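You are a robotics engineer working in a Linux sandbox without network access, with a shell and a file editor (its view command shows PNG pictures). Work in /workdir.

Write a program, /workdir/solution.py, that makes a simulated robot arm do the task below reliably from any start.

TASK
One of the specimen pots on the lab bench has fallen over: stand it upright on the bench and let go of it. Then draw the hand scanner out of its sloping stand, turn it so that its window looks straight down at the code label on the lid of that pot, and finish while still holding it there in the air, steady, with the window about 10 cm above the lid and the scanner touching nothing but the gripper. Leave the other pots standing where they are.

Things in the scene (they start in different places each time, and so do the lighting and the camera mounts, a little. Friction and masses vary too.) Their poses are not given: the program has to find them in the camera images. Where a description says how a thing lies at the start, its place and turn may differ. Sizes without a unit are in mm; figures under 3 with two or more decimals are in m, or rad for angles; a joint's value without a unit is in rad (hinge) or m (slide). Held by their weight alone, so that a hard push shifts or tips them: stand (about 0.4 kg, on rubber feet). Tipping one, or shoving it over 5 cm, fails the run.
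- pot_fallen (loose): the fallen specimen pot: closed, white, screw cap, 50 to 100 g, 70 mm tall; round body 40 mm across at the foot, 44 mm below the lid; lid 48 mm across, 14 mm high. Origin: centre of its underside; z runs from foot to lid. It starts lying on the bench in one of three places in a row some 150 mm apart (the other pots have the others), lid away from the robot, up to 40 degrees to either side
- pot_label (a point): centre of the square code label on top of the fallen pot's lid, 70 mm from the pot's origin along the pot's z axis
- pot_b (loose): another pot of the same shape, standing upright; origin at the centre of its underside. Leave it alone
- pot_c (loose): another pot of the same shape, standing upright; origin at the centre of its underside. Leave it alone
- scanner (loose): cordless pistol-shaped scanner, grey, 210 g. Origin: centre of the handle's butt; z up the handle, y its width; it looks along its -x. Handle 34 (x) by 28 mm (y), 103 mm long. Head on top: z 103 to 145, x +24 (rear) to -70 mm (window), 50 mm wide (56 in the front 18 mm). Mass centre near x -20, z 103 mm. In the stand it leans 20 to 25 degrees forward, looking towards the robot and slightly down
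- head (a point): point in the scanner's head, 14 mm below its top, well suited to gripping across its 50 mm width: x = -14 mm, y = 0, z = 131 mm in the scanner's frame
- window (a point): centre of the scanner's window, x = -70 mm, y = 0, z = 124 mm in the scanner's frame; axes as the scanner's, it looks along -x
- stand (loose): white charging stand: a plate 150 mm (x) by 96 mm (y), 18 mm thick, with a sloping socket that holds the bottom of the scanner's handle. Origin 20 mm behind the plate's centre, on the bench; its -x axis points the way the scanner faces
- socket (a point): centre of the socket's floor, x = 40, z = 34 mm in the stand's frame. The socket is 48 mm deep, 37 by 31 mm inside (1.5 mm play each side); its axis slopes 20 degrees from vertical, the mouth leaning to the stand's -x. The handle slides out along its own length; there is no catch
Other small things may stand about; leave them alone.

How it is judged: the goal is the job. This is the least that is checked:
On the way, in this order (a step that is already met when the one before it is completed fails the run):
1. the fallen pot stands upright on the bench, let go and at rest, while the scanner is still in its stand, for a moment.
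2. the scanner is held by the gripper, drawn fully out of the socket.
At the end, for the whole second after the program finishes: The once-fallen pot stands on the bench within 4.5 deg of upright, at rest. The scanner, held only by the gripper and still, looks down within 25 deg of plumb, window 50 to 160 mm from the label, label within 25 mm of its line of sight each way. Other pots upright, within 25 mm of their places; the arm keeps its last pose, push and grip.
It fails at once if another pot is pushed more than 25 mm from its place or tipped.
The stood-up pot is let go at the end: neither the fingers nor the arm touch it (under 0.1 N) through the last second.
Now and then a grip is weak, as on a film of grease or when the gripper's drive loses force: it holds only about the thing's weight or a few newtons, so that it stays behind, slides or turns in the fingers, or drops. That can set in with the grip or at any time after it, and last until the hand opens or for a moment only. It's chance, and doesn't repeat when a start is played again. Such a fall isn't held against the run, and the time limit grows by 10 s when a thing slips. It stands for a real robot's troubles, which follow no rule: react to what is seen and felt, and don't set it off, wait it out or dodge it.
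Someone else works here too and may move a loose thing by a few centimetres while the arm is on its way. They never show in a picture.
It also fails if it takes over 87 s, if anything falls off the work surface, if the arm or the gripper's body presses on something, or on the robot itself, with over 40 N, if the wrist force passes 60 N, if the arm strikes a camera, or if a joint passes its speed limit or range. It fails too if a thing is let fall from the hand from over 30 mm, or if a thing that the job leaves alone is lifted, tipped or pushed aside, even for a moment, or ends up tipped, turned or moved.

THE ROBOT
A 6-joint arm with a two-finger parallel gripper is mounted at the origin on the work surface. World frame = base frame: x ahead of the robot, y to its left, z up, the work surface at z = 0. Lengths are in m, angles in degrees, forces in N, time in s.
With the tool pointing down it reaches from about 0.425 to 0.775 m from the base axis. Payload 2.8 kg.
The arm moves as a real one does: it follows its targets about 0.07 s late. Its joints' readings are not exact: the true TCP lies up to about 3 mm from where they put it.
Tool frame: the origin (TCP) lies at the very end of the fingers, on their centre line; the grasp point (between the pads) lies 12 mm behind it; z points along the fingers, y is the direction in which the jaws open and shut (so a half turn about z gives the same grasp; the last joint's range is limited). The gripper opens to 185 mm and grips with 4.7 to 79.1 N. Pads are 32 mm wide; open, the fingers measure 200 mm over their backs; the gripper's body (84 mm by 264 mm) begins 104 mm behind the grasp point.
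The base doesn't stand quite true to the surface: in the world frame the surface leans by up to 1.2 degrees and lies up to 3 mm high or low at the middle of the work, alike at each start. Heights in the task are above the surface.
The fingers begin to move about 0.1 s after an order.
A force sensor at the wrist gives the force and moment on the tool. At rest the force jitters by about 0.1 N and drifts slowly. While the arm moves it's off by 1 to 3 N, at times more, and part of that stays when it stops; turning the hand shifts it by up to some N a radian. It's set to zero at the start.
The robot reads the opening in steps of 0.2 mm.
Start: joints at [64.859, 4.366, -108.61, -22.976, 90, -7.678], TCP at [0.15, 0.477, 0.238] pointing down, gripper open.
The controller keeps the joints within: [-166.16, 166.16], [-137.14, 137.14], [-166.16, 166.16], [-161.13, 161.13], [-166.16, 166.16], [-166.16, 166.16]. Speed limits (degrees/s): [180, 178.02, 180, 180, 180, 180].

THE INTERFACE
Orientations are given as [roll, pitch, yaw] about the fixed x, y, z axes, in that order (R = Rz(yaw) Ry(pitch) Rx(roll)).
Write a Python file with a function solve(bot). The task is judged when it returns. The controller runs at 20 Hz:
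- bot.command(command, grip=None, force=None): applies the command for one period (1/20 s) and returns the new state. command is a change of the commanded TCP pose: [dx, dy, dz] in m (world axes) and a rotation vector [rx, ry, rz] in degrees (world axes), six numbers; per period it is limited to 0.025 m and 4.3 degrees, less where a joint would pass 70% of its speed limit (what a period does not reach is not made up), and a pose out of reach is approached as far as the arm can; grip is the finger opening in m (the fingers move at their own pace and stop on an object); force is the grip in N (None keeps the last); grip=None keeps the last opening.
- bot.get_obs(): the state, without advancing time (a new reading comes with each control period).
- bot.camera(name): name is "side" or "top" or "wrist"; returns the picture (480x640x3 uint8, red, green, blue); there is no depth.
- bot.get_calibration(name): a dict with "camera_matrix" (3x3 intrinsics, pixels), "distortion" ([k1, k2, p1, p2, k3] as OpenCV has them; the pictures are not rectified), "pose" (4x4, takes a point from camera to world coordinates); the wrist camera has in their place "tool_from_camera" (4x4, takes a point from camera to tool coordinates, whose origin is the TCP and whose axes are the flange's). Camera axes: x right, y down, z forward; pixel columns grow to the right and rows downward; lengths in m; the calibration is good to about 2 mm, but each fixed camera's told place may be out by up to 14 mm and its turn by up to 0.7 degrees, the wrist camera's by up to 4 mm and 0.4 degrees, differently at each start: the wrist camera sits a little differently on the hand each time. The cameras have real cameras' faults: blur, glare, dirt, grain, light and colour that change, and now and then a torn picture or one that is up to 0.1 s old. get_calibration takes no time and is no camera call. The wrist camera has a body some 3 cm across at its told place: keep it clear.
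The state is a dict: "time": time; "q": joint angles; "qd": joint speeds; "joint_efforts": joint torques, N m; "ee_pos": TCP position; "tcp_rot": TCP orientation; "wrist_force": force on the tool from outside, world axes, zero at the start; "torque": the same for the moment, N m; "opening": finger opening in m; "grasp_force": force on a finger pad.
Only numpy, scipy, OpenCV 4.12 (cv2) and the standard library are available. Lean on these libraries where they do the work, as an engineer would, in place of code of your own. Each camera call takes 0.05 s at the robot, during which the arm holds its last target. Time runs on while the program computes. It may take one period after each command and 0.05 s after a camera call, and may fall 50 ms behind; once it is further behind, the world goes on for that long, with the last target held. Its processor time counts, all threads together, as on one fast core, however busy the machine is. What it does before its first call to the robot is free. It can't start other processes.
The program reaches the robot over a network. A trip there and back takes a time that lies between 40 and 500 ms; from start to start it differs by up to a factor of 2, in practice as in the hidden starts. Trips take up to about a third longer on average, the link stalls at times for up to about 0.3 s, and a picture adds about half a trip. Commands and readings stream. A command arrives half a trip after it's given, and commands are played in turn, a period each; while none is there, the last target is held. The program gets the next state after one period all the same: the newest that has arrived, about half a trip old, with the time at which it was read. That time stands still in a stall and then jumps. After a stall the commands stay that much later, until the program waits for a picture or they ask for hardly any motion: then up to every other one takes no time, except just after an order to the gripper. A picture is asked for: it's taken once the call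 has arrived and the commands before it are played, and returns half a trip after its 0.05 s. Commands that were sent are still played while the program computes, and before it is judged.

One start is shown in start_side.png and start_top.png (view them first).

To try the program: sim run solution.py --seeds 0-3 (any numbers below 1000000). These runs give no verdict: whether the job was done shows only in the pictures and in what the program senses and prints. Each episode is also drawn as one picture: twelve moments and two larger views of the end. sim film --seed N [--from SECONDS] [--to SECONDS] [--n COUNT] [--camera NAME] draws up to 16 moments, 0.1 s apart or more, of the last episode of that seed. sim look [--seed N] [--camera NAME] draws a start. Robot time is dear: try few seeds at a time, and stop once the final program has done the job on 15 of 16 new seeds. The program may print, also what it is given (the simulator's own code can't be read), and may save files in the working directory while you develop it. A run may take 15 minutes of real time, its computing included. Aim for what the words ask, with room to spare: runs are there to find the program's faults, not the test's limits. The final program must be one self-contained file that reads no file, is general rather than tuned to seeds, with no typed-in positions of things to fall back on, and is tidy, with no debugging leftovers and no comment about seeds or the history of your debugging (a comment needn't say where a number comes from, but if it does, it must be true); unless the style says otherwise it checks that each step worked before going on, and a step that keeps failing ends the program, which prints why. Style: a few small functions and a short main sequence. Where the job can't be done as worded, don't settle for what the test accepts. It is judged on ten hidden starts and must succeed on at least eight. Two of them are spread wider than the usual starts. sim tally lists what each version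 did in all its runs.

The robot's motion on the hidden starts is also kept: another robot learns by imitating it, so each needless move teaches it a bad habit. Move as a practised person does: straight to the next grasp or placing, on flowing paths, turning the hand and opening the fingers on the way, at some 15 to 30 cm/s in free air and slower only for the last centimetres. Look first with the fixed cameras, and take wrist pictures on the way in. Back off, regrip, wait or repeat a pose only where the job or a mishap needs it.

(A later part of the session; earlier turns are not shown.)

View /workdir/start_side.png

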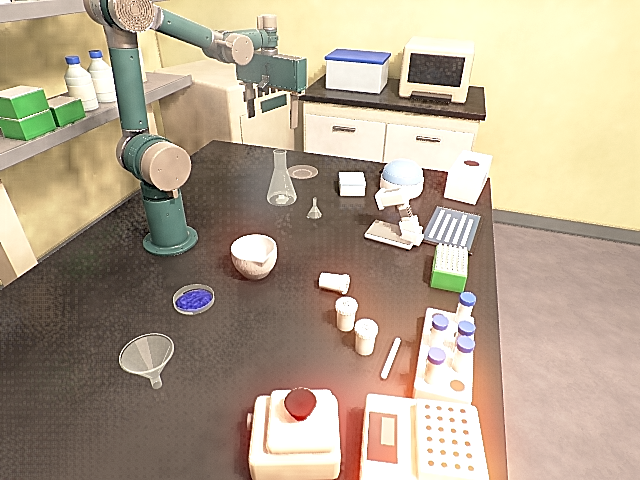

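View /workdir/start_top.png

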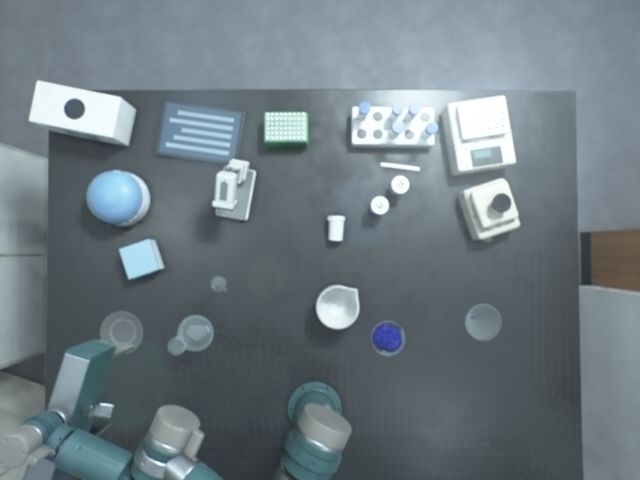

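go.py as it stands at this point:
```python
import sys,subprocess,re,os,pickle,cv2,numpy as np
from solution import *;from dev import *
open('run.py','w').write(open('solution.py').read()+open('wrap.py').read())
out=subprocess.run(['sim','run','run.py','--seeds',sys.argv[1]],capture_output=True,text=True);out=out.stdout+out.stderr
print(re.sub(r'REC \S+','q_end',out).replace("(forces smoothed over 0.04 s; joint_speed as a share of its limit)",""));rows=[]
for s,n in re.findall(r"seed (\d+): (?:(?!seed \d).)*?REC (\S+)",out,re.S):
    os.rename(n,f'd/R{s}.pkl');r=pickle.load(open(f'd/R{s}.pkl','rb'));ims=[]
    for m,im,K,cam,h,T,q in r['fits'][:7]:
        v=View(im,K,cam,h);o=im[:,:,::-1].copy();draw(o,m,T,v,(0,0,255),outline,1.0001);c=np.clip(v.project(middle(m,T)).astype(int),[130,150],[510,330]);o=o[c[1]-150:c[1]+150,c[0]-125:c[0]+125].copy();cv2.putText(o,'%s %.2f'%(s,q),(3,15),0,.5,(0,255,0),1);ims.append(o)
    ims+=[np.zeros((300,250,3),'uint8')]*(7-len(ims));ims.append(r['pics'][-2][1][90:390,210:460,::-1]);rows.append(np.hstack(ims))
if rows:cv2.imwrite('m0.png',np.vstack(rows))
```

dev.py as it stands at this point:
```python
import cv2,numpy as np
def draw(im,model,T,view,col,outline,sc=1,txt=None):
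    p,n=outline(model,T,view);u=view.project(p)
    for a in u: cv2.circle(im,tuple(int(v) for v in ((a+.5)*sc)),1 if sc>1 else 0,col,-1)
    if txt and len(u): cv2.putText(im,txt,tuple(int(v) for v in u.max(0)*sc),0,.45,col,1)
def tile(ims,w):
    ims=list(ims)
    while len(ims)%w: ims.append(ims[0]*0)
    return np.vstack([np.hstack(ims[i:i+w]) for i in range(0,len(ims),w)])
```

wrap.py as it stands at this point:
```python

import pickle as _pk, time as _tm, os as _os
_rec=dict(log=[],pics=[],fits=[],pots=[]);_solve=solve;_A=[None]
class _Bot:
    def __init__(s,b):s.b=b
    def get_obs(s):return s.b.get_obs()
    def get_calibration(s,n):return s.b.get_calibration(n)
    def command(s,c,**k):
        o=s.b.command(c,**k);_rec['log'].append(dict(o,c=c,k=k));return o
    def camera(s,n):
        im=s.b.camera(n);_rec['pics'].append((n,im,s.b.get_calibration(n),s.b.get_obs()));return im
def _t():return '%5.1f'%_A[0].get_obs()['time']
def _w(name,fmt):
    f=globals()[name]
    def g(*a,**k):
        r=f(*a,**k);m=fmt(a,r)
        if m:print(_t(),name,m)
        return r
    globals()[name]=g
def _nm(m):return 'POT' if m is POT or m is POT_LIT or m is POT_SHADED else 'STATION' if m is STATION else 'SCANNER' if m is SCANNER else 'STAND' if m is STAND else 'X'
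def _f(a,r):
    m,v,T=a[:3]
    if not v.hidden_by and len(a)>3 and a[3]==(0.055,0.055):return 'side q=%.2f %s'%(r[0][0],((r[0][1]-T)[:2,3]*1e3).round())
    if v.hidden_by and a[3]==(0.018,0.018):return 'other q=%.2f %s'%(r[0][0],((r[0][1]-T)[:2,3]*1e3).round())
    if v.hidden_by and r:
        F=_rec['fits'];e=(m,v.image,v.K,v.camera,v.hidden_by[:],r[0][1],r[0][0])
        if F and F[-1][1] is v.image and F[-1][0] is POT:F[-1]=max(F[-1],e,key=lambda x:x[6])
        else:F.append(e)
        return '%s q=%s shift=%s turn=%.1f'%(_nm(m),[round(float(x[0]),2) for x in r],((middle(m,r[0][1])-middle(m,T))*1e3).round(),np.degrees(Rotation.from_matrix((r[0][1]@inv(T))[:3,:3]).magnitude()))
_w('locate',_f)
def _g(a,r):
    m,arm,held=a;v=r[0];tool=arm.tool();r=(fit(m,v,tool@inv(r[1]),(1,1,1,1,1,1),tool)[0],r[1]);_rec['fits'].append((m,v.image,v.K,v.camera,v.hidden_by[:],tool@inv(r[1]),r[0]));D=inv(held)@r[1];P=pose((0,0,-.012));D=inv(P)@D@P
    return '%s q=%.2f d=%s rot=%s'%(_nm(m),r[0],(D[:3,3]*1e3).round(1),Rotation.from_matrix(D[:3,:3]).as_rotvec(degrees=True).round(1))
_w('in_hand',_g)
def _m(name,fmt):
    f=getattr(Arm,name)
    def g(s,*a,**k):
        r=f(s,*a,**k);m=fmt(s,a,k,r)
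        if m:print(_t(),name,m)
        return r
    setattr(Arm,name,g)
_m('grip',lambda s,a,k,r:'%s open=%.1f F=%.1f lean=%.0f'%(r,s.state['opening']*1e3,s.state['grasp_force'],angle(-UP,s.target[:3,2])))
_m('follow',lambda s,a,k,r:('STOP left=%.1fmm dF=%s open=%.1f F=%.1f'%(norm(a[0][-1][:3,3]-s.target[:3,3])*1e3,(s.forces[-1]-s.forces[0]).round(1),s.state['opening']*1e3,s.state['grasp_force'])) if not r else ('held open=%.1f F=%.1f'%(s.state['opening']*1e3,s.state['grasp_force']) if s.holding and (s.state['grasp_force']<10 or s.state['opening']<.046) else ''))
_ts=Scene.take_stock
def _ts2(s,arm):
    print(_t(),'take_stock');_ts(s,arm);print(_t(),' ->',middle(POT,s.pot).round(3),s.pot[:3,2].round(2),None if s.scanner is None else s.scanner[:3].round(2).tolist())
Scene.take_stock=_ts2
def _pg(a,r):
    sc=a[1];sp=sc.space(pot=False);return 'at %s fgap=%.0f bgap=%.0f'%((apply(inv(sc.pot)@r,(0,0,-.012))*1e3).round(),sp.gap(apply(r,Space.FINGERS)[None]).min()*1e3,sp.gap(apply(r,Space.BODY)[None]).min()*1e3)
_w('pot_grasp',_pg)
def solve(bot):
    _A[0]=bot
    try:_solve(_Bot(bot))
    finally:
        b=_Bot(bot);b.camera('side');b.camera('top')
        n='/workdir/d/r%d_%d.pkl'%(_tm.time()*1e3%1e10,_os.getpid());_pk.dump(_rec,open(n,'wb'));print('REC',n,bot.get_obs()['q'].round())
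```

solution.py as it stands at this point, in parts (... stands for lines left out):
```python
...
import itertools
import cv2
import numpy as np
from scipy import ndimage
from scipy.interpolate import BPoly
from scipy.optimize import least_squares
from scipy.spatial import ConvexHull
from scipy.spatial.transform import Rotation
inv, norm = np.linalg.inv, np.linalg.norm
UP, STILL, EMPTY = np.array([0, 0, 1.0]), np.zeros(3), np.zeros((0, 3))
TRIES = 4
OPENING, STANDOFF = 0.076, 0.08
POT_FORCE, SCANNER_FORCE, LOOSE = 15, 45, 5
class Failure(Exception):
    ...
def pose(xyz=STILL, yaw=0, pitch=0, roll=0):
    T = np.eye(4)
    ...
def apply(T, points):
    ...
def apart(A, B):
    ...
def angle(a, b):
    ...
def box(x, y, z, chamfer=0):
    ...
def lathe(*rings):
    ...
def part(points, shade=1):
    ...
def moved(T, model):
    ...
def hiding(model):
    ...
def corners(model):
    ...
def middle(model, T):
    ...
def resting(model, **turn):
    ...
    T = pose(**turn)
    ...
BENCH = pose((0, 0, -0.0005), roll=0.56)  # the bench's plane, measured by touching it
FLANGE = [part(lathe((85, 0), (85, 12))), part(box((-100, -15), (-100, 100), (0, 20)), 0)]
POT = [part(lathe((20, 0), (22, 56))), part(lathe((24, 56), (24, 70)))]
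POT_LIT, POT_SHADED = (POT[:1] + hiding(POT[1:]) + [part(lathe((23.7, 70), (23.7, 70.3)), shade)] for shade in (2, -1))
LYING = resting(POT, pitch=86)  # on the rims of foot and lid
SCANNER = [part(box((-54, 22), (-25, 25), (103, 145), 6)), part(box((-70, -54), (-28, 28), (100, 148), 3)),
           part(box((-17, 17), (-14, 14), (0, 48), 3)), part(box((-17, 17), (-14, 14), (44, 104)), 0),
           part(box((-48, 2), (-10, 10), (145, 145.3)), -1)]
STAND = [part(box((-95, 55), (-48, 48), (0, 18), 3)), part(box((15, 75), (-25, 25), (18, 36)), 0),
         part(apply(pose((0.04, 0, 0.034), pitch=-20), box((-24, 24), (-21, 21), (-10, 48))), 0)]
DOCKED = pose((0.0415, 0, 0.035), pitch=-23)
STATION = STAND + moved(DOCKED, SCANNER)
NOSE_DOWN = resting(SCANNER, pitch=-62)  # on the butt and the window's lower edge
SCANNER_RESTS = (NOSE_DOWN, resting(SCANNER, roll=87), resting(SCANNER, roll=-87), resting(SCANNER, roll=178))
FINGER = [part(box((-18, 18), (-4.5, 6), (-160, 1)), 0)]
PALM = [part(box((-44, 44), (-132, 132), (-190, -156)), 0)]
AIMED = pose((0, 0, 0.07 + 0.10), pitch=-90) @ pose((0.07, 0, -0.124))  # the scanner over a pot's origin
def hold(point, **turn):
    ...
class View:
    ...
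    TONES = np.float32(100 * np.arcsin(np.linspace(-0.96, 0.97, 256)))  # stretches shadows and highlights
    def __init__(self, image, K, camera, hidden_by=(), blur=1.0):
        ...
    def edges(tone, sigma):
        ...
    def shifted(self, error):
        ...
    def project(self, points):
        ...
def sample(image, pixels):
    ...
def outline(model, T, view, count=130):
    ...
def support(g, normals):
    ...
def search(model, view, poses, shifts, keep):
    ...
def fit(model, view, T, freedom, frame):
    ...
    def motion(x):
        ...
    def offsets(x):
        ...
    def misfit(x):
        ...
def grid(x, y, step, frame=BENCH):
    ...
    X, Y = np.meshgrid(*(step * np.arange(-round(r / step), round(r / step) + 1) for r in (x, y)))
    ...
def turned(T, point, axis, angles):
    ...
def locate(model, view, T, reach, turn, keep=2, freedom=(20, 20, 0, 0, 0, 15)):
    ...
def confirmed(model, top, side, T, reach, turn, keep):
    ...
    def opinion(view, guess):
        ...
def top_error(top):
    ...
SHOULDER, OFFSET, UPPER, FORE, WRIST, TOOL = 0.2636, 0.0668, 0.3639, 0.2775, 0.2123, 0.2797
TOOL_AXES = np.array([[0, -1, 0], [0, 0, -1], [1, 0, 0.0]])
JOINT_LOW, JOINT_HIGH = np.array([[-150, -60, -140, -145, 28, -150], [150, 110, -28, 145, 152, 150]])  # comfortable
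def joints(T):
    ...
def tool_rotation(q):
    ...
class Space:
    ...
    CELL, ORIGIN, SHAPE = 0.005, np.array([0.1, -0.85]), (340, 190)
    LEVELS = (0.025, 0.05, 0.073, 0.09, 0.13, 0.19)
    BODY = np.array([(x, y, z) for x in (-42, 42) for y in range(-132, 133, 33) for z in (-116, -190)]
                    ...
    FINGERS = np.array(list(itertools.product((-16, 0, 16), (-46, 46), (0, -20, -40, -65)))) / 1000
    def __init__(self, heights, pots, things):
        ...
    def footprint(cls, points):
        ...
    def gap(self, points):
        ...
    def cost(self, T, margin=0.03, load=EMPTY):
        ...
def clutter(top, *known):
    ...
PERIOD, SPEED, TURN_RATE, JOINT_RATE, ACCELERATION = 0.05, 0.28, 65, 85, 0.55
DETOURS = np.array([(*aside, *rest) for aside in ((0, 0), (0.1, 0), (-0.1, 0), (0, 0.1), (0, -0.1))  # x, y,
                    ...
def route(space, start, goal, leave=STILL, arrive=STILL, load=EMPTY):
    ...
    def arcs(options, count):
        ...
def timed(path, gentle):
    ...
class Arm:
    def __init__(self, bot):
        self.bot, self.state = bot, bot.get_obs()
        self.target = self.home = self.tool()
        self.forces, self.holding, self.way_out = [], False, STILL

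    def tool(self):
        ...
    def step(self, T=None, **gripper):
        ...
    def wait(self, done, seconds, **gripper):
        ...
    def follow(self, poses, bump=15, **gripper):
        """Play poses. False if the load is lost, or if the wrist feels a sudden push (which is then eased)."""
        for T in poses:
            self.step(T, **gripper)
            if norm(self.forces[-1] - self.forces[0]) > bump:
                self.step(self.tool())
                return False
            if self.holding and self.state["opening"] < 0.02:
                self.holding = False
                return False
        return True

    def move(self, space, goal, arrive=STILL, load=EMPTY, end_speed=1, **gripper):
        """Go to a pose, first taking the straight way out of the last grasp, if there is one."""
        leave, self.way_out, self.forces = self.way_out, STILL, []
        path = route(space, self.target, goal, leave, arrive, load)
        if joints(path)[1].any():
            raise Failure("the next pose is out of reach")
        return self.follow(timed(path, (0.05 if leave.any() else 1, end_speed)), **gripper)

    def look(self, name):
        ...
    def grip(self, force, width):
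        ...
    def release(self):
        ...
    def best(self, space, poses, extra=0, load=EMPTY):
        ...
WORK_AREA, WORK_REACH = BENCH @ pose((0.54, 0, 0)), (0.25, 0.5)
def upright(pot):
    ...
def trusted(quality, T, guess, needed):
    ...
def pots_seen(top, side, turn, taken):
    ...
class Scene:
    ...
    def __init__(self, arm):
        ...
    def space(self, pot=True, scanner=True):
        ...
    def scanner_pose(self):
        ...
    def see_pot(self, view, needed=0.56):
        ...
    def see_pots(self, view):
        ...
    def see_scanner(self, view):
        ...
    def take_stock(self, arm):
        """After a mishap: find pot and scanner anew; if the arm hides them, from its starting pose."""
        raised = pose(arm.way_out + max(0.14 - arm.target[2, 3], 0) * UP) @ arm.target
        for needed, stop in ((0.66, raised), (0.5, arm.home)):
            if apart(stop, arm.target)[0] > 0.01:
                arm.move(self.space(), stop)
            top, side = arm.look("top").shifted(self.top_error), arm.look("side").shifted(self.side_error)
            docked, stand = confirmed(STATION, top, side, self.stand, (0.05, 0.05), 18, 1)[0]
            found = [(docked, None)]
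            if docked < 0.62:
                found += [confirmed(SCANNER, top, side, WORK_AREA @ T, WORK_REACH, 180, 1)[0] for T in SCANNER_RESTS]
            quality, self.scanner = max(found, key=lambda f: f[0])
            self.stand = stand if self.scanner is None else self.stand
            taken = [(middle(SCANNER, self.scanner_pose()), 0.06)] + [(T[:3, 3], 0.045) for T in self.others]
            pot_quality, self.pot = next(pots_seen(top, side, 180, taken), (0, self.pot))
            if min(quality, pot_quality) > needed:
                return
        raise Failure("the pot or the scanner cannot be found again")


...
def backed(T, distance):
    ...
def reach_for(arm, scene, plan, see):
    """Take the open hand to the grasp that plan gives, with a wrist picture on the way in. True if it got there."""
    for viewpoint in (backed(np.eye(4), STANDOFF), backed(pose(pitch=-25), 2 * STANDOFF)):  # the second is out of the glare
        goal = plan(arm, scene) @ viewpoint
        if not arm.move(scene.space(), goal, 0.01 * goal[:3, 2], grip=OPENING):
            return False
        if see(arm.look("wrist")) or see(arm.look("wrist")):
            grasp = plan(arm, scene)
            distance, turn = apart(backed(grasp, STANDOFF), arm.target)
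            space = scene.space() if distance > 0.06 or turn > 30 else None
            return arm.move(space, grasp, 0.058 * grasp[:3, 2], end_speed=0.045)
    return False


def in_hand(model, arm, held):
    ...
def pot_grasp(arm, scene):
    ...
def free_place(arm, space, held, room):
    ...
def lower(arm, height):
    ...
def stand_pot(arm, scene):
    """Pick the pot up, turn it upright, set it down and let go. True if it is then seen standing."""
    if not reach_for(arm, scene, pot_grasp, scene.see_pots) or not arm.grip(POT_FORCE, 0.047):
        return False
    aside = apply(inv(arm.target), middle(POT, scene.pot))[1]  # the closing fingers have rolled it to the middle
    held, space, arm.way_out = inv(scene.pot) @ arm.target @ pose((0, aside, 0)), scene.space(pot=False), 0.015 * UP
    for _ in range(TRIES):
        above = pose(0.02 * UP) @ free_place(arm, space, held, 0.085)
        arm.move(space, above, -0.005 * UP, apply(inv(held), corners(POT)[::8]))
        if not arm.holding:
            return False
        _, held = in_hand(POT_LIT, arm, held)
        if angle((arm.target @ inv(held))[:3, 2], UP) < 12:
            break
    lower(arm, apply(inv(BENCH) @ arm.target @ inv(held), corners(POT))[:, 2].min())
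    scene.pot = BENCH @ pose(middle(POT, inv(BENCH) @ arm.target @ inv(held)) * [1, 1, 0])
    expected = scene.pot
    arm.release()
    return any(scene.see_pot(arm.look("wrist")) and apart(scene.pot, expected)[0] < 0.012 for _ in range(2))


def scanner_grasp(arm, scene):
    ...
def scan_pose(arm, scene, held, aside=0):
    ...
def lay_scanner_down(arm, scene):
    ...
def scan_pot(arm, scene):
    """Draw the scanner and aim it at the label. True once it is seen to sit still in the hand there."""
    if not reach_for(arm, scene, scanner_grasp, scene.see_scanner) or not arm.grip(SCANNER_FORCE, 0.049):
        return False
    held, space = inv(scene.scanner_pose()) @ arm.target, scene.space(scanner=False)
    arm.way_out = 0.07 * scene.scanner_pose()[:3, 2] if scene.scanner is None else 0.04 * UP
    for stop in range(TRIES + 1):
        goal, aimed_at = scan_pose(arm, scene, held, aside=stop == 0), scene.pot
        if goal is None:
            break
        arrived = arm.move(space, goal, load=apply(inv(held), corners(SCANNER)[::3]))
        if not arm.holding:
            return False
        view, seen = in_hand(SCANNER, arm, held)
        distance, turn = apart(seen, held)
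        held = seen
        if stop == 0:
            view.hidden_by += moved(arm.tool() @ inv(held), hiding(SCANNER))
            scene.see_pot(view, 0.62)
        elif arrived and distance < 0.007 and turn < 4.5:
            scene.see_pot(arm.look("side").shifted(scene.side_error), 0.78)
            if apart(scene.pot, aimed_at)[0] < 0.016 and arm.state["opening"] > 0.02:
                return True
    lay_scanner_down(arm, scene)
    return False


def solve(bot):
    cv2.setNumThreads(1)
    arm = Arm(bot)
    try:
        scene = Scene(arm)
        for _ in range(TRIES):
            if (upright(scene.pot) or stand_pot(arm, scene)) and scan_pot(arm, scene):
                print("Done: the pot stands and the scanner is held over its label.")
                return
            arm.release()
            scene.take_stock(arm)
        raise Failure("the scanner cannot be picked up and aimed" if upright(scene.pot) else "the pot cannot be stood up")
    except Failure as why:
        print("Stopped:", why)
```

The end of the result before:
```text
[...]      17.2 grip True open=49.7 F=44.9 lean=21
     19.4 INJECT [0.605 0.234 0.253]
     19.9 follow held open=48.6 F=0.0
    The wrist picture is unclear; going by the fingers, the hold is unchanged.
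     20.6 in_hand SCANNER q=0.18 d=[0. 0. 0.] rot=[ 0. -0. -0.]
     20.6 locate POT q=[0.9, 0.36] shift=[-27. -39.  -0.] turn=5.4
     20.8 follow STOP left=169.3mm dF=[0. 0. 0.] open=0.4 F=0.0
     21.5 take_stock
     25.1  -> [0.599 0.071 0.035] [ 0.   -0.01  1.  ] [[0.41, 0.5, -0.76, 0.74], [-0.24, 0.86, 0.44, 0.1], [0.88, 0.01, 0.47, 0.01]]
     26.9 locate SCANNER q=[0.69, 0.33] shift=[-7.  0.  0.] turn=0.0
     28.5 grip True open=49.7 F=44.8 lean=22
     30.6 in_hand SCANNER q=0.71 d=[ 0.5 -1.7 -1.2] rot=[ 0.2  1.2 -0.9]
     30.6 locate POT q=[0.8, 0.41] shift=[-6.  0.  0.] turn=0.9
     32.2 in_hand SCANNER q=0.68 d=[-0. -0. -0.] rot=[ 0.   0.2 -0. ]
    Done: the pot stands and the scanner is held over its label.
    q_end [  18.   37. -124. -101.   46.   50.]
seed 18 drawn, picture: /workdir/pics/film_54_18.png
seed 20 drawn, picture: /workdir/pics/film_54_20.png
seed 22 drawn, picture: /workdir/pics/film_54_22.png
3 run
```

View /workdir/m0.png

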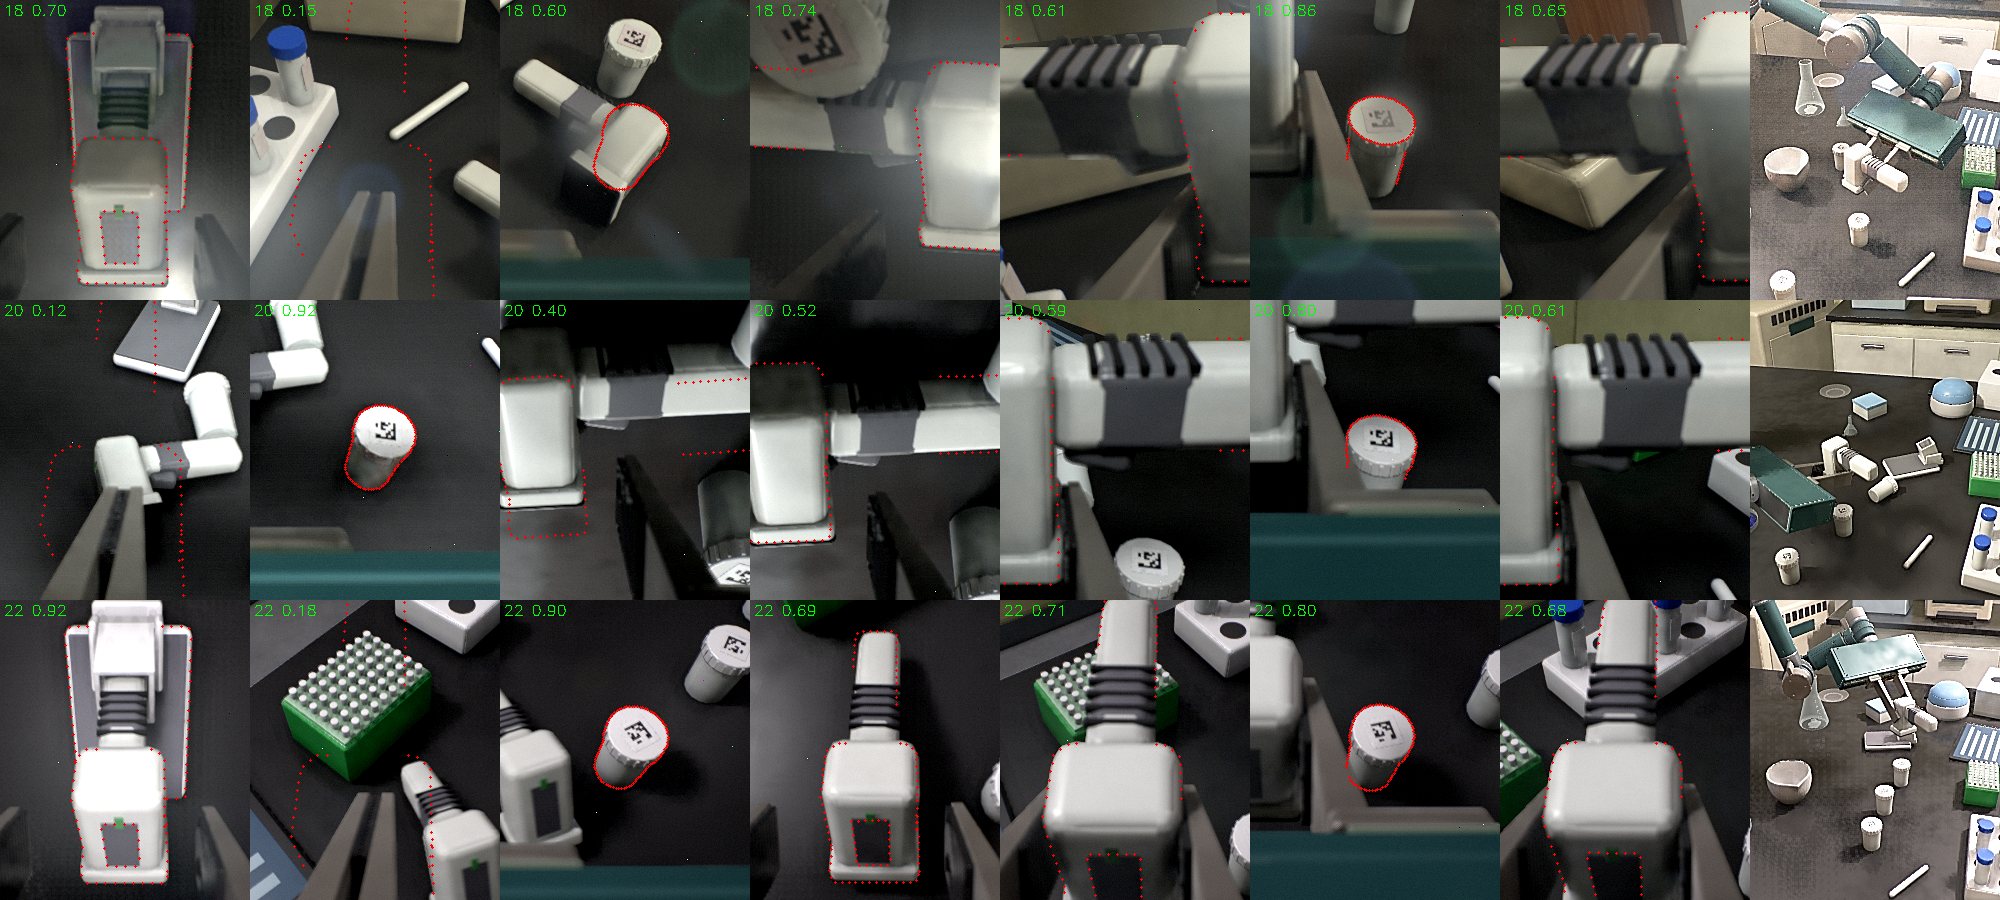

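```bash
cd /workdir; python3 - <<'E'
s=open('solution.py').read()
def rep(a,b):
    global s
    assert a in s,a
    s=s.replace(a,b)
rep("        self.forces, self.holding, self.way_out = [], False, STILL\n","        self.forces, self.grip_force, self.way_out = [], 0, STILL\n\n    def holding(self):\n        return self.grip_force > 0 and self.state[\"opening\"] > 0.02\n")
rep('''            if self.holding and self.state["opening"] < 0.02:
                self.holding = False
                return False
        return True
''','''            if self.grip_force and not self.holding():
                return False
        return True

    def lift_off(self, poses):
        """Play the first poses after a grip. If the pads are felt to go slack, put the thing back and grip afresh."""
        start, force = self.target, self.grip_force
        for _ in range(TRIES):
            if all(self.follow([T]) and self.state["grasp_force"] > 0.5 * force for T in poses):
                return True
            self.follow(timed(route(None, self.target, start), (1, 0.04)), force=LOOSE)
            self.release()
            if not self.grip(force):
                break
        self.grip_force = 0
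        return False
''')
rep('''        return self.follow(timed(path, (0.05 if leave.any() else 1, end_speed)), **gripper)''','''        poses = timed(path, (0.05 if leave.any() else 1, end_speed))
        first = np.argmax(apart(poses, self.target)[0] > 0.6 * norm(leave)) if self.holding() and leave.any() else 0
        return self.lift_off(poses[:first]) and self.follow(poses[first:], **gripper)''')
a=s.index("    def grip(");b=s.index("    def best(")
s=s[:a]+'''    def grip(self, force):
        """Close the hand; True if it firmly holds something as wide as a pot or the scanner's head."""
        self.wait(lambda: self.state["grasp_force"] > 0.8 * force or self.state["opening"] < 0.01, 1.2, grip=0, force=force)
        self.step()
        self.grip_force, self.way_out, self.forces = force, STILL, []
        return 0.038 < self.state["opening"] < 0.056 and self.state["grasp_force"] > 0.5 * force

    def release(self):
        if self.state["opening"] > 0.02:
            self.way_out = -0.045 * self.target[:3, 2]
        self.grip_force = 0
        if not self.wait(lambda: self.state["opening"] > OPENING - 0.005, 3, grip=OPENING):
            raise Failure("the hand does not open")

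'''+s[b:]
rep("arm.grip(POT_FORCE, 0.047)","arm.grip(POT_FORCE)");rep("arm.grip(SCANNER_FORCE, 0.049)","arm.grip(SCANNER_FORCE)")
rep("if not arm.holding:","if not arm.holding():")
rep('''        held = seen
        if stop == 0:''','''        held = seen
        if not arm.holding():
            return False
        if stop == 0:''')
rep('''0.016 and arm.state["opening"] > 0.02:''','''0.016 and arm.holding():''')
rep('''        if angle((arm.target @ inv(held))[:3, 2], UP) < 12:''','''        if not arm.holding():
            return False
        if angle((arm.target @ inv(held))[:3, 2], UP) < 12:''')
open('solution.py','w').write(s)
w=open('wrap.py').read().replace("s.holding and (s.state['grasp_force']<10 or s.state['opening']<.046)","s.holding() and s.state['grasp_force']<10")
w=w.replace("k=dict(k,grip=s.b.get_obs()['opening']+FAULT[2])","k=dict(k,grip=s.b.get_obs()['opening']+FAULT[2]) if FAULT[2] else dict(k,force=4.7)")
open('wrap.py','w').write(w)
E
python3 go.py 23 "(2,34,.0006,6)" | grep -v "other\|side q\|pot_grasp"; cp m0.png m1.png; python3 go.py 24 "(1,25,.0004,6)"| grep -v "other\|side q\|pot_grasp";  python3 go.py 25 "(2,8,0,3)"| grep -v "other\|side q\|pot_grasp"
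```

```text
seed 23: ran (36.51 s, 8.53 s of it while the program computed)
  peaks : {'wrist_N': 16.13, 'joint_speed': 0.47}; upsets: ['pot_fallen was moved 27 mm at 3.5 s']
  printed:
      5.3 locate POT q=[0.8, 0.28] shift=[20. 21.  0.] turn=0.2
      7.0 grip True open=47.7 F=15.0 lean=33
     10.6 in_hand POT q=0.76 d=[-1.6 -2.   5.9] rot=[ 0.2 -0.9  0.3]
     11.7 follow STOP left=9.2mm dF=[-3.6 -0.2 13.4] open=47.7 F=15.0
     12.3 locate POT q=[0.64, 0.24] shift=[0. 3. 0.] turn=0.0
     12.4 locate POT q=[0.58, 0.23] shift=[0. 1. 0.] turn=0.9
     15.9 locate STATION q=[0.83, 0.34] shift=[-3.  2.  1.] turn=0.4
     17.4 grip True open=49.7 F=44.8 lean=22
     19.2 INJECT [0.565 0.117 0.264]
     20.0 follow STOP left=2.6mm dF=[ 0.9 -0.1 -0.7] open=11.4 F=0.0
     20.6 take_stock
     31.1  -> [ 0.527 -0.069  0.034] [-0.   -0.01  1.  ] [[-0.46, -0.25, 0.86, 0.52], [0.11, -0.97, -0.22, 0.24], [0.88, -0.01, 0.47, 0.02]]
     34.4 locate SCANNER q=[0.26, 0.2] shift=[-44. -33.  -0.] turn=13.5
     34.6 locate SCANNER q=[0.26, 0.13] shift=[-44. -32.  -0.] turn=12.7
    Stopped: the next pose is out of reach
    q_end [ 10.  43. -66.  -8.  95.  23.]
seed 23 drawn, picture: /workdir/pics/film_55_23.png
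1 run

seed 24: ran (25.45 s, 1.76 s of it while the program computed)
  peaks : {'wrist_N': 7.77, 'joint_speed': 0.47}; upsets: ['pot_fallen was moved 35 mm at 3.4 s']
  printed:
      5.1 locate POT q=[0.75, 0.33] shift=[-29. -18.  -0.] turn=0.9
      6.8 grip True open=47.7 F=15.0 lean=25
      8.1 INJECT [ 0.569 -0.174  0.062]
      9.9 in_hand POT q=0.55 d=[-0.3  0.9  0.8] rot=[ 0.5 -2.   4.4]
     10.6 follow STOP left=12.0mm dF=[-1.1  0.6  7.7] open=47.7 F=15.0
     11.1 locate POT q=[0.25, 0.25] shift=[-38.  14.   0.] turn=1.5
     11.1 locate POT q=[0.37, 0.19] shift=[1. 2. 0.] turn=4.3
     11.3 locate POT q=[0.38, 0.25] shift=[3. 5. 0.] turn=4.6
     11.3 locate POT q=[0.39, 0.21] shift=[2. 3. 0.] turn=0.3
     11.3 take_stock
     13.5  -> [ 0.537 -0.163  0.033] [ 0.   -0.01  1.  ] None
     16.9 locate STATION q=[0.63, 0.26] shift=[ 6. -1. -1.] turn=0.5
     18.4 grip True open=49.9 F=44.8 lean=17
     22.0 in_hand SCANNER q=0.67 d=[ 0.7  2.  -2.2] rot=[-0.2  0.3  0. ]
     22.0 locate POT q=[0.96, 0.0] shift=[ 1. -8. -0.] turn=2.4
     23.6 in_hand SCANNER q=0.60 d=[-0.4  0.1 -0.5] rot=[ 0.1 -1.5 -0.1]
    Done: the pot stands and the scanner is held over its label.
    q_end [  -3.   23. -112.  -42.   40.   93.]
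seed 24 drawn, picture: /workdir/pics/film_56_24.png
1 run

seed 25: ran (26.03 s, 2.48 s of it while the program computed)
  peaks : {'wrist_N': 9.07, 'joint_speed': 0.47}
  printed:
      5.8 locate POT q=[0.93, 0.28] shift=[ 1. -4. -0.] turn=1.0
      7.4 grip True open=47.7 F=15.0 lean=29
     10.8 in_hand POT q=0.81 d=[-0.1  1.2  1. ] rot=[ 0.9 -1.3  1.3]
     12.2 follow STOP left=5.8mm dF=[-2.   0.6  9.2] open=47.7 F=15.0
     12.7 locate POT q=[0.78, 0.16] shift=[ 1. -2. -0.] turn=4.6
     15.8 locate STATION q=[0.7, 0.52] shift=[ 0. -4. -0.] turn=0.0
     17.4 grip True open=49.7 F=45.0 lean=22
     17.9 INJECT [0.593 0.18  0.135]
     18.0 follow held open=49.9 F=4.7
     18.7 follow held open=49.9 F=5.0
     19.5 grip True open=49.7 F=44.8 lean=22
     22.6 in_hand SCANNER q=0.56 d=[ 5.5  3.1 -9.5] rot=[-0.8 -3.  -0.1]
     22.6 locate POT q=[0.86, 0.26] shift=[5. 6. 0.] turn=11.8
     24.3 in_hand SCANNER q=0.60 d=[ 1.2  0.1 -2.2] rot=[-0.6  2.5 -0.8]
    Done: the pot stands and the scanner is held over its label.
    q_end [   7.   22. -112.  -50.   48.   80.]
seed 25 drawn, picture: /workdir/pics/film_57_25.png
1 run
```

View /workdir/pics/film_55_23.png

```bash
cd /workdir; python3 - <<'E'
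from solution import *;from dev import *;import pickle
rows=[]
for s in (24,25):
    r=pickle.load(open(f'd/R{s}.pkl','rb'));ims=[]
    for m,im,K,cam,h,T,q in r['fits'][:7]:
        v=View(im,K,cam,h);o=im[:,:,::-1].copy();draw(o,m,T,v,(0,0,255),outline,1.0001);ims.append(o[20:400,150:420])
    rows.append(np.hstack(ims))
cv2.imwrite('m0.png',np.vstack(rows))
E
```

View /workdir/m0.png

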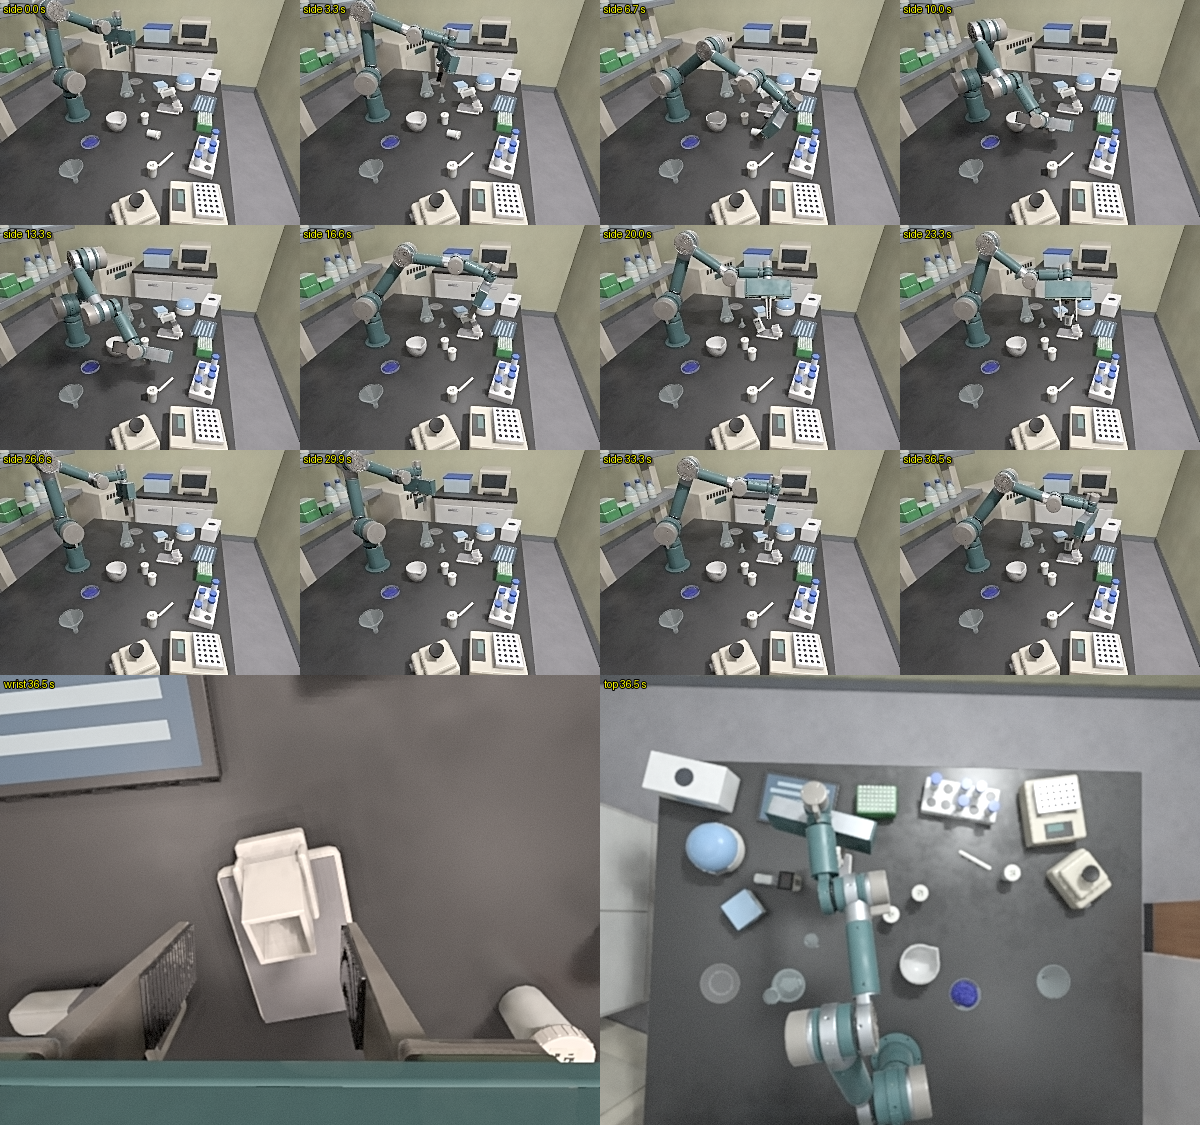

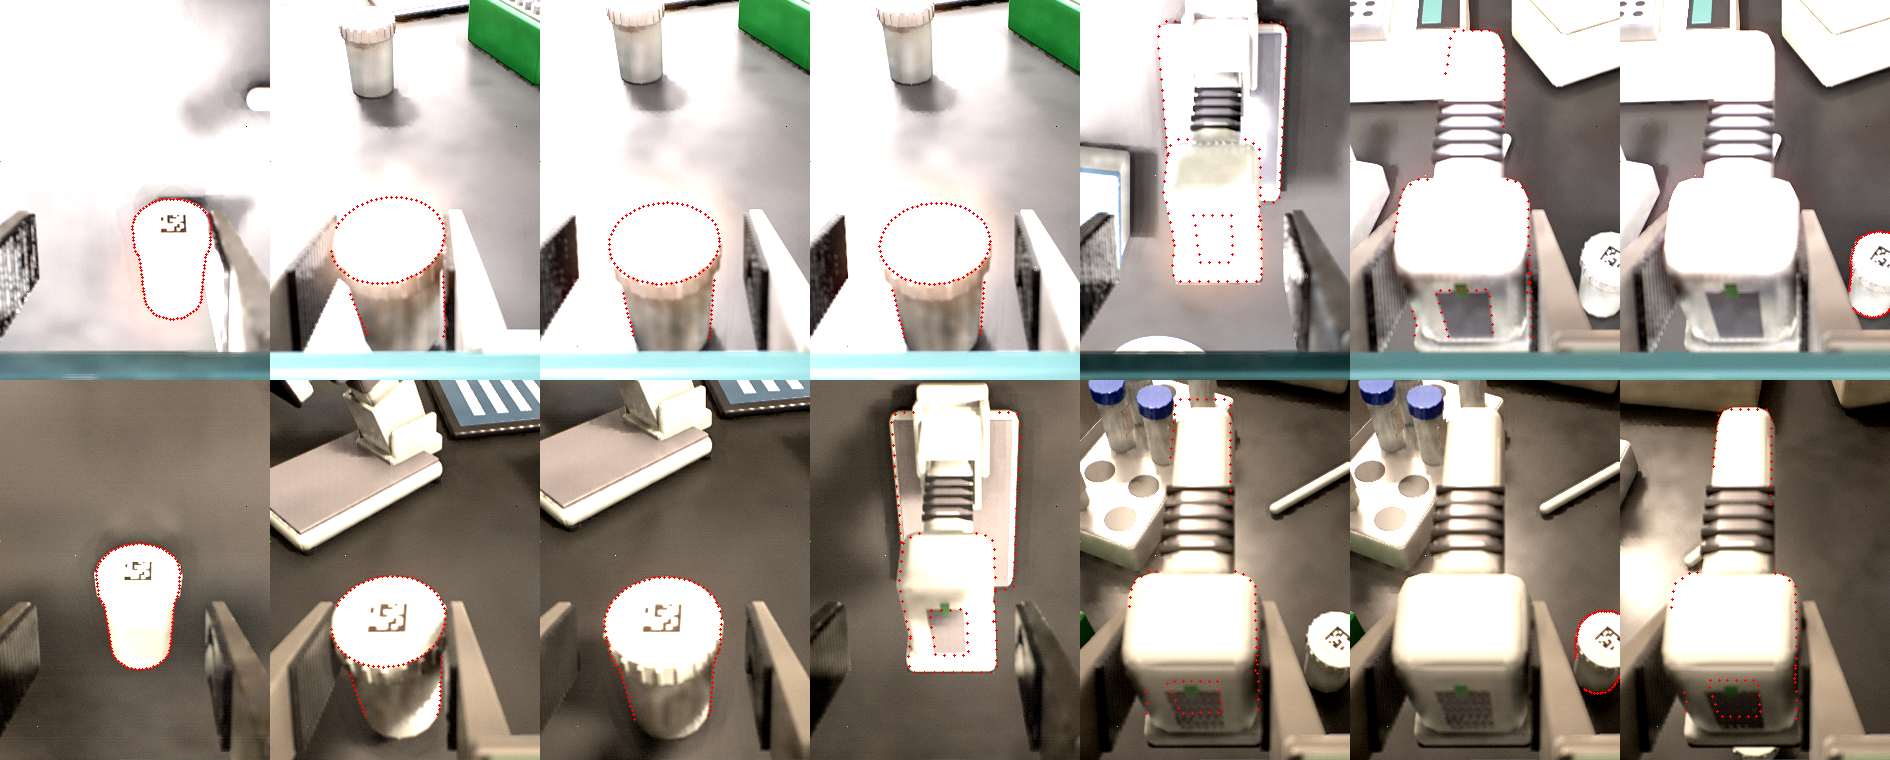

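```bash
cd /workdir; python3 - <<'E'
s=open('solution.py').read()
def rep(a,b):
    global s
    assert a in s,a
    s=s.replace(a,b)
rep("backed(pose(pitch=-25), 2 * STANDOFF)","backed(pose(pitch=25), 2 * STANDOFF)")
rep('''                found += [confirmed(SCANNER, top, side, WORK_AREA @ T, WORK_REACH, 180, 1)[0] for T in SCANNER_RESTS]
''','''                loose = [f for T in SCANNER_RESTS for f in confirmed(SCANNER, top, side, WORK_AREA @ T, WORK_REACH, 180, 2)]
                found += [f for f in loose if norm(middle(SCANNER, f[1]) - middle(STAND, self.stand)) > 0.07]
''')
rep('''scene.see_pot(arm.look("wrist")) and apart''','''scene.see_pot(arm.look("wrist"), 0.48) and apart''')
open('solution.py','w').write(s)
w=open('wrap.py').read()
w=w.replace("if FAULT and _F","if FAULT and len(FAULT)==4 and _F").replace("def solve(bot):",'''if FAULT and len(FAULT)==3:
    _P=pose((0,0,-.012));_wrong=lambda h:h@_P@pose(pitch=FAULT[2])@inv(_P);_n=[0,0]
    _G=['pot_grasp','scanner_grasp'][FAULT[0]];_og=globals()[_G];_ih=in_hand;_sp=scan_pose;_fp=free_place
    def _ng(arm,sc):
        g=_og(arm,sc)
        return g@_P@pose(pitch=FAULT[1])@inv(_P) if not _n[1] else g
    globals()[_G]=_ng
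    def in_hand(m,arm,held):
        if (m is SCANNER)==bool(FAULT[0]) and not _n[1]:_n[1]=1;held=_wrong(held)
        return _ih(m,arm,held)
    def scan_pose(arm,sc,held,aside=0):return _sp(arm,sc,_wrong(held) if FAULT[0] and not _n[1] else held,aside)
    def free_place(arm,sp,held,room):return _fp(arm,sp,_wrong(held) if not FAULT[0] and not _n[1] else held,room)
    _w('lay_scanner_down',lambda a,r:'laid')
def solve(bot):''')
open('wrap.py','w').write(w)
E
F="other\|side q\|pot_grasp"; python3 go.py 26 "(1,25,-25)" | grep -v "$F"; cp m0.png m1.png; python3 go.py 27 "(1,55,-55)"| grep -v "$F"; cp m0.png m2.png;  python3 go.py 14,28 "(0,0,30)"| grep -v "$F"; sim tally | tail -8
```

```text
seed 26: ran (25.45 s, 2.03 s of it while the program computed)
  peaks : {'wrist_N': 6.73, 'joint_speed': 0.47}
  printed:
      5.8 locate POT q=[0.78, 0.27] shift=[-10.  -2.  -0.] turn=2.1
      7.4 grip True open=47.5 F=15.0 lean=25
      7.6 follow held open=47.7 F=9.8
      7.7 follow held open=47.7 F=8.1
      7.7 follow held open=47.7 F=7.9
      7.8 follow held open=47.7 F=7.9
      7.8 follow held open=47.7 F=7.9
     10.5 in_hand POT q=0.82 d=[-2.3 -0.1  1.3] rot=[-0.1 -3.  -0.2]
     12.1 follow STOP left=3.1mm dF=[-0.7  1.1  5.9] open=47.5 F=15.0
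     12.7 locate POT q=[0.68, 0.14] shift=[ 0. -3. -0.] turn=0.0
     12.8 locate POT q=[0.82, 0.21] shift=[-0. -3. -0.] turn=44.7
     16.3 locate STATION q=[0.53, 0.2] shift=[-9.  1. -1.] turn=0.3
     17.9 grip True open=49.7 F=45.0 lean=13
     20.9 in_hand SCANNER q=0.65 d=[ 0.8 -0.1  0.1] rot=[ 0.1 25.4 -0. ]
     20.9 locate POT q=[0.93, 0.3] shift=[-5.  2.  0.] turn=1.5
     23.6 in_hand SCANNER q=0.58 d=[ 0.2  0.1 -0.5] rot=[-0.5  0.2  0.1]
    Done: the pot stands and the scanner is held over its label.
    q_end [ -46.   52.  -44.   60.  157. -157.]
seed 26 drawn, picture: /workdir/pics/film_58_26.png
1 run

seed 27: ran (21.97 s, 1.44 s of it while the program computed)
  peaks : {'wrist_N': 14.67, 'joint_speed': 0.47}; upsets: ['pot_fallen was moved 32 mm at 3.2 s']
  printed:
      4.8 locate POT q=[0.93, 0.74] shift=[-24.  10.   0.] turn=1.0
      6.5 grip True open=47.7 F=15.0 lean=29
      9.9 in_hand POT q=0.81 d=[ 1.1 -3.9 -1.3] rot=[-0.4 -1.7 -2.9]
     10.9 follow STOP left=8.1mm dF=[-2.4  0.3 10. ] open=47.7 F=15.0
     11.6 locate POT q=[0.38, 0.27] shift=[3. 3. 0.] turn=0.0
     11.6 locate POT q=[0.41, 0.18] shift=[3. 0. 0.] turn=0.0
     15.0 locate STATION q=[0.58, 0.49] shift=[ 4. -7. -0.] turn=0.0
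     16.6 grip True open=49.7 F=44.8 lean=43
     20.0 in_hand SCANNER q=0.47 d=[9.3 2.4 6.3] rot=[ 0.8 57.  -1. ]
     20.0 locate POT q=[0.79, 0.43] shift=[-9. -0. -0.] turn=1.6
    Stopped: the next pose is out of reach
    q_end [  16.   23. -119.  -50.   35.   92.]
seed 27 drawn, picture: /workdir/pics/film_59_27.png
1 run

seed 14: ran (26.72 s, 1.95 s of it while the program computed)
  peaks : {'wrist_N': 12.52, 'joint_speed': 0.41}
  printed:
      5.3 locate POT q=[0.91, 0.3] shift=[-3. -7. -0.] turn=1.5
      6.9 grip True open=47.7 F=15.0 lean=37
     11.0 in_hand POT q=0.75 d=[-3.4 -2.1  3.1] rot=[ -0.9 -30.6  -1.2]
     12.9 in_hand POT q=0.78 d=[-0.  -0.2  0.3] rot=[-0.1 -0.4 -0.1]
     13.9 follow STOP left=9.1mm dF=[-1.6  2.2  9.9] open=47.7 F=15.0
     14.4 locate POT q=[0.82, 0.25] shift=[-0. -0. -0.] turn=2.4
     18.2 locate STATION q=[0.7, 0.47] shift=[ 0. -7. -0.] turn=0.0
     19.8 grip True open=49.7 F=44.9 lean=22
     23.1 in_hand SCANNER q=0.70 d=[ 1.5 -1.3 -3.1] rot=[-0.2 -0.1 -0.8]
     23.1 locate POT q=[0.63, 0.34] shift=[ 0. -4. -0.] turn=0.0
     23.1 locate POT q=[0.8, 0.36] shift=[-0. -1. -0.] turn=2.2
     24.8 in_hand SCANNER q=0.72 d=[ 0.  -0.2  0.6] rot=[0.2 0.1 0. ]
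    Done: the pot stands and the scanner is held over its label.
    q_end [ -25.   23. -114.  -52.   45.   82.]
seed 28: stopped at 11.20 s: the arm or the gripper's body pressed on something with over 40 N (gripper body/arm wrist3 on pot_b_c1) (11.2 s, 1.23 s of it while the program computed)
  peaks : {'wrist_N': 41.24, 'joint_speed': 0.47}
  printed:
      5.9 locate POT q=[0.84, 0.35] shift=[-4. -9. -0.] turn=1.4
      7.4 grip True open=47.7 F=15.0 lean=29
seed 14 drawn, picture: /workdir/pics/film_61_14.png
seed 28 drawn, picture: /workdir/pics/film_61_28.png
2 run

version 10, run.py: 3 runs, on seeds 18,20,22; peak wrist force 15 N, highest fall 148 mm, largest shift of a thing to be left alone 157 mm
version 11, run.py: 1 runs, on seeds 23; peak wrist force 16 N, highest fall 140 mm, largest shift of a thing to be left alone 0 mm
version 12, run.py: 1 runs, on seeds 24; peak wrist force 8 N, highest fall 0 mm, largest shift of a thing to be left alone 0 mm
version 13, run.py: 1 runs, on seeds 25; peak wrist force 9 N, highest fall 0 mm, largest shift of a thing to be left alone 0 mm
version 14, run.py: 1 runs, on seeds 26; peak wrist force 7 N, highest fall 0 mm, largest shift of a thing to be left alone 0 mm
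version 15, run.py: 1 runs, on seeds 27; peak wrist force 15 N, highest fall 0 mm, largest shift of a thing to be left alone 0 mm
version 16, run.py: 2 runs, on seeds 14,28; peak wrist force 41 N, highest fall 0 mm, largest shift of a thing to be left alone 1 mm
The program as it stands hasn't run.
```

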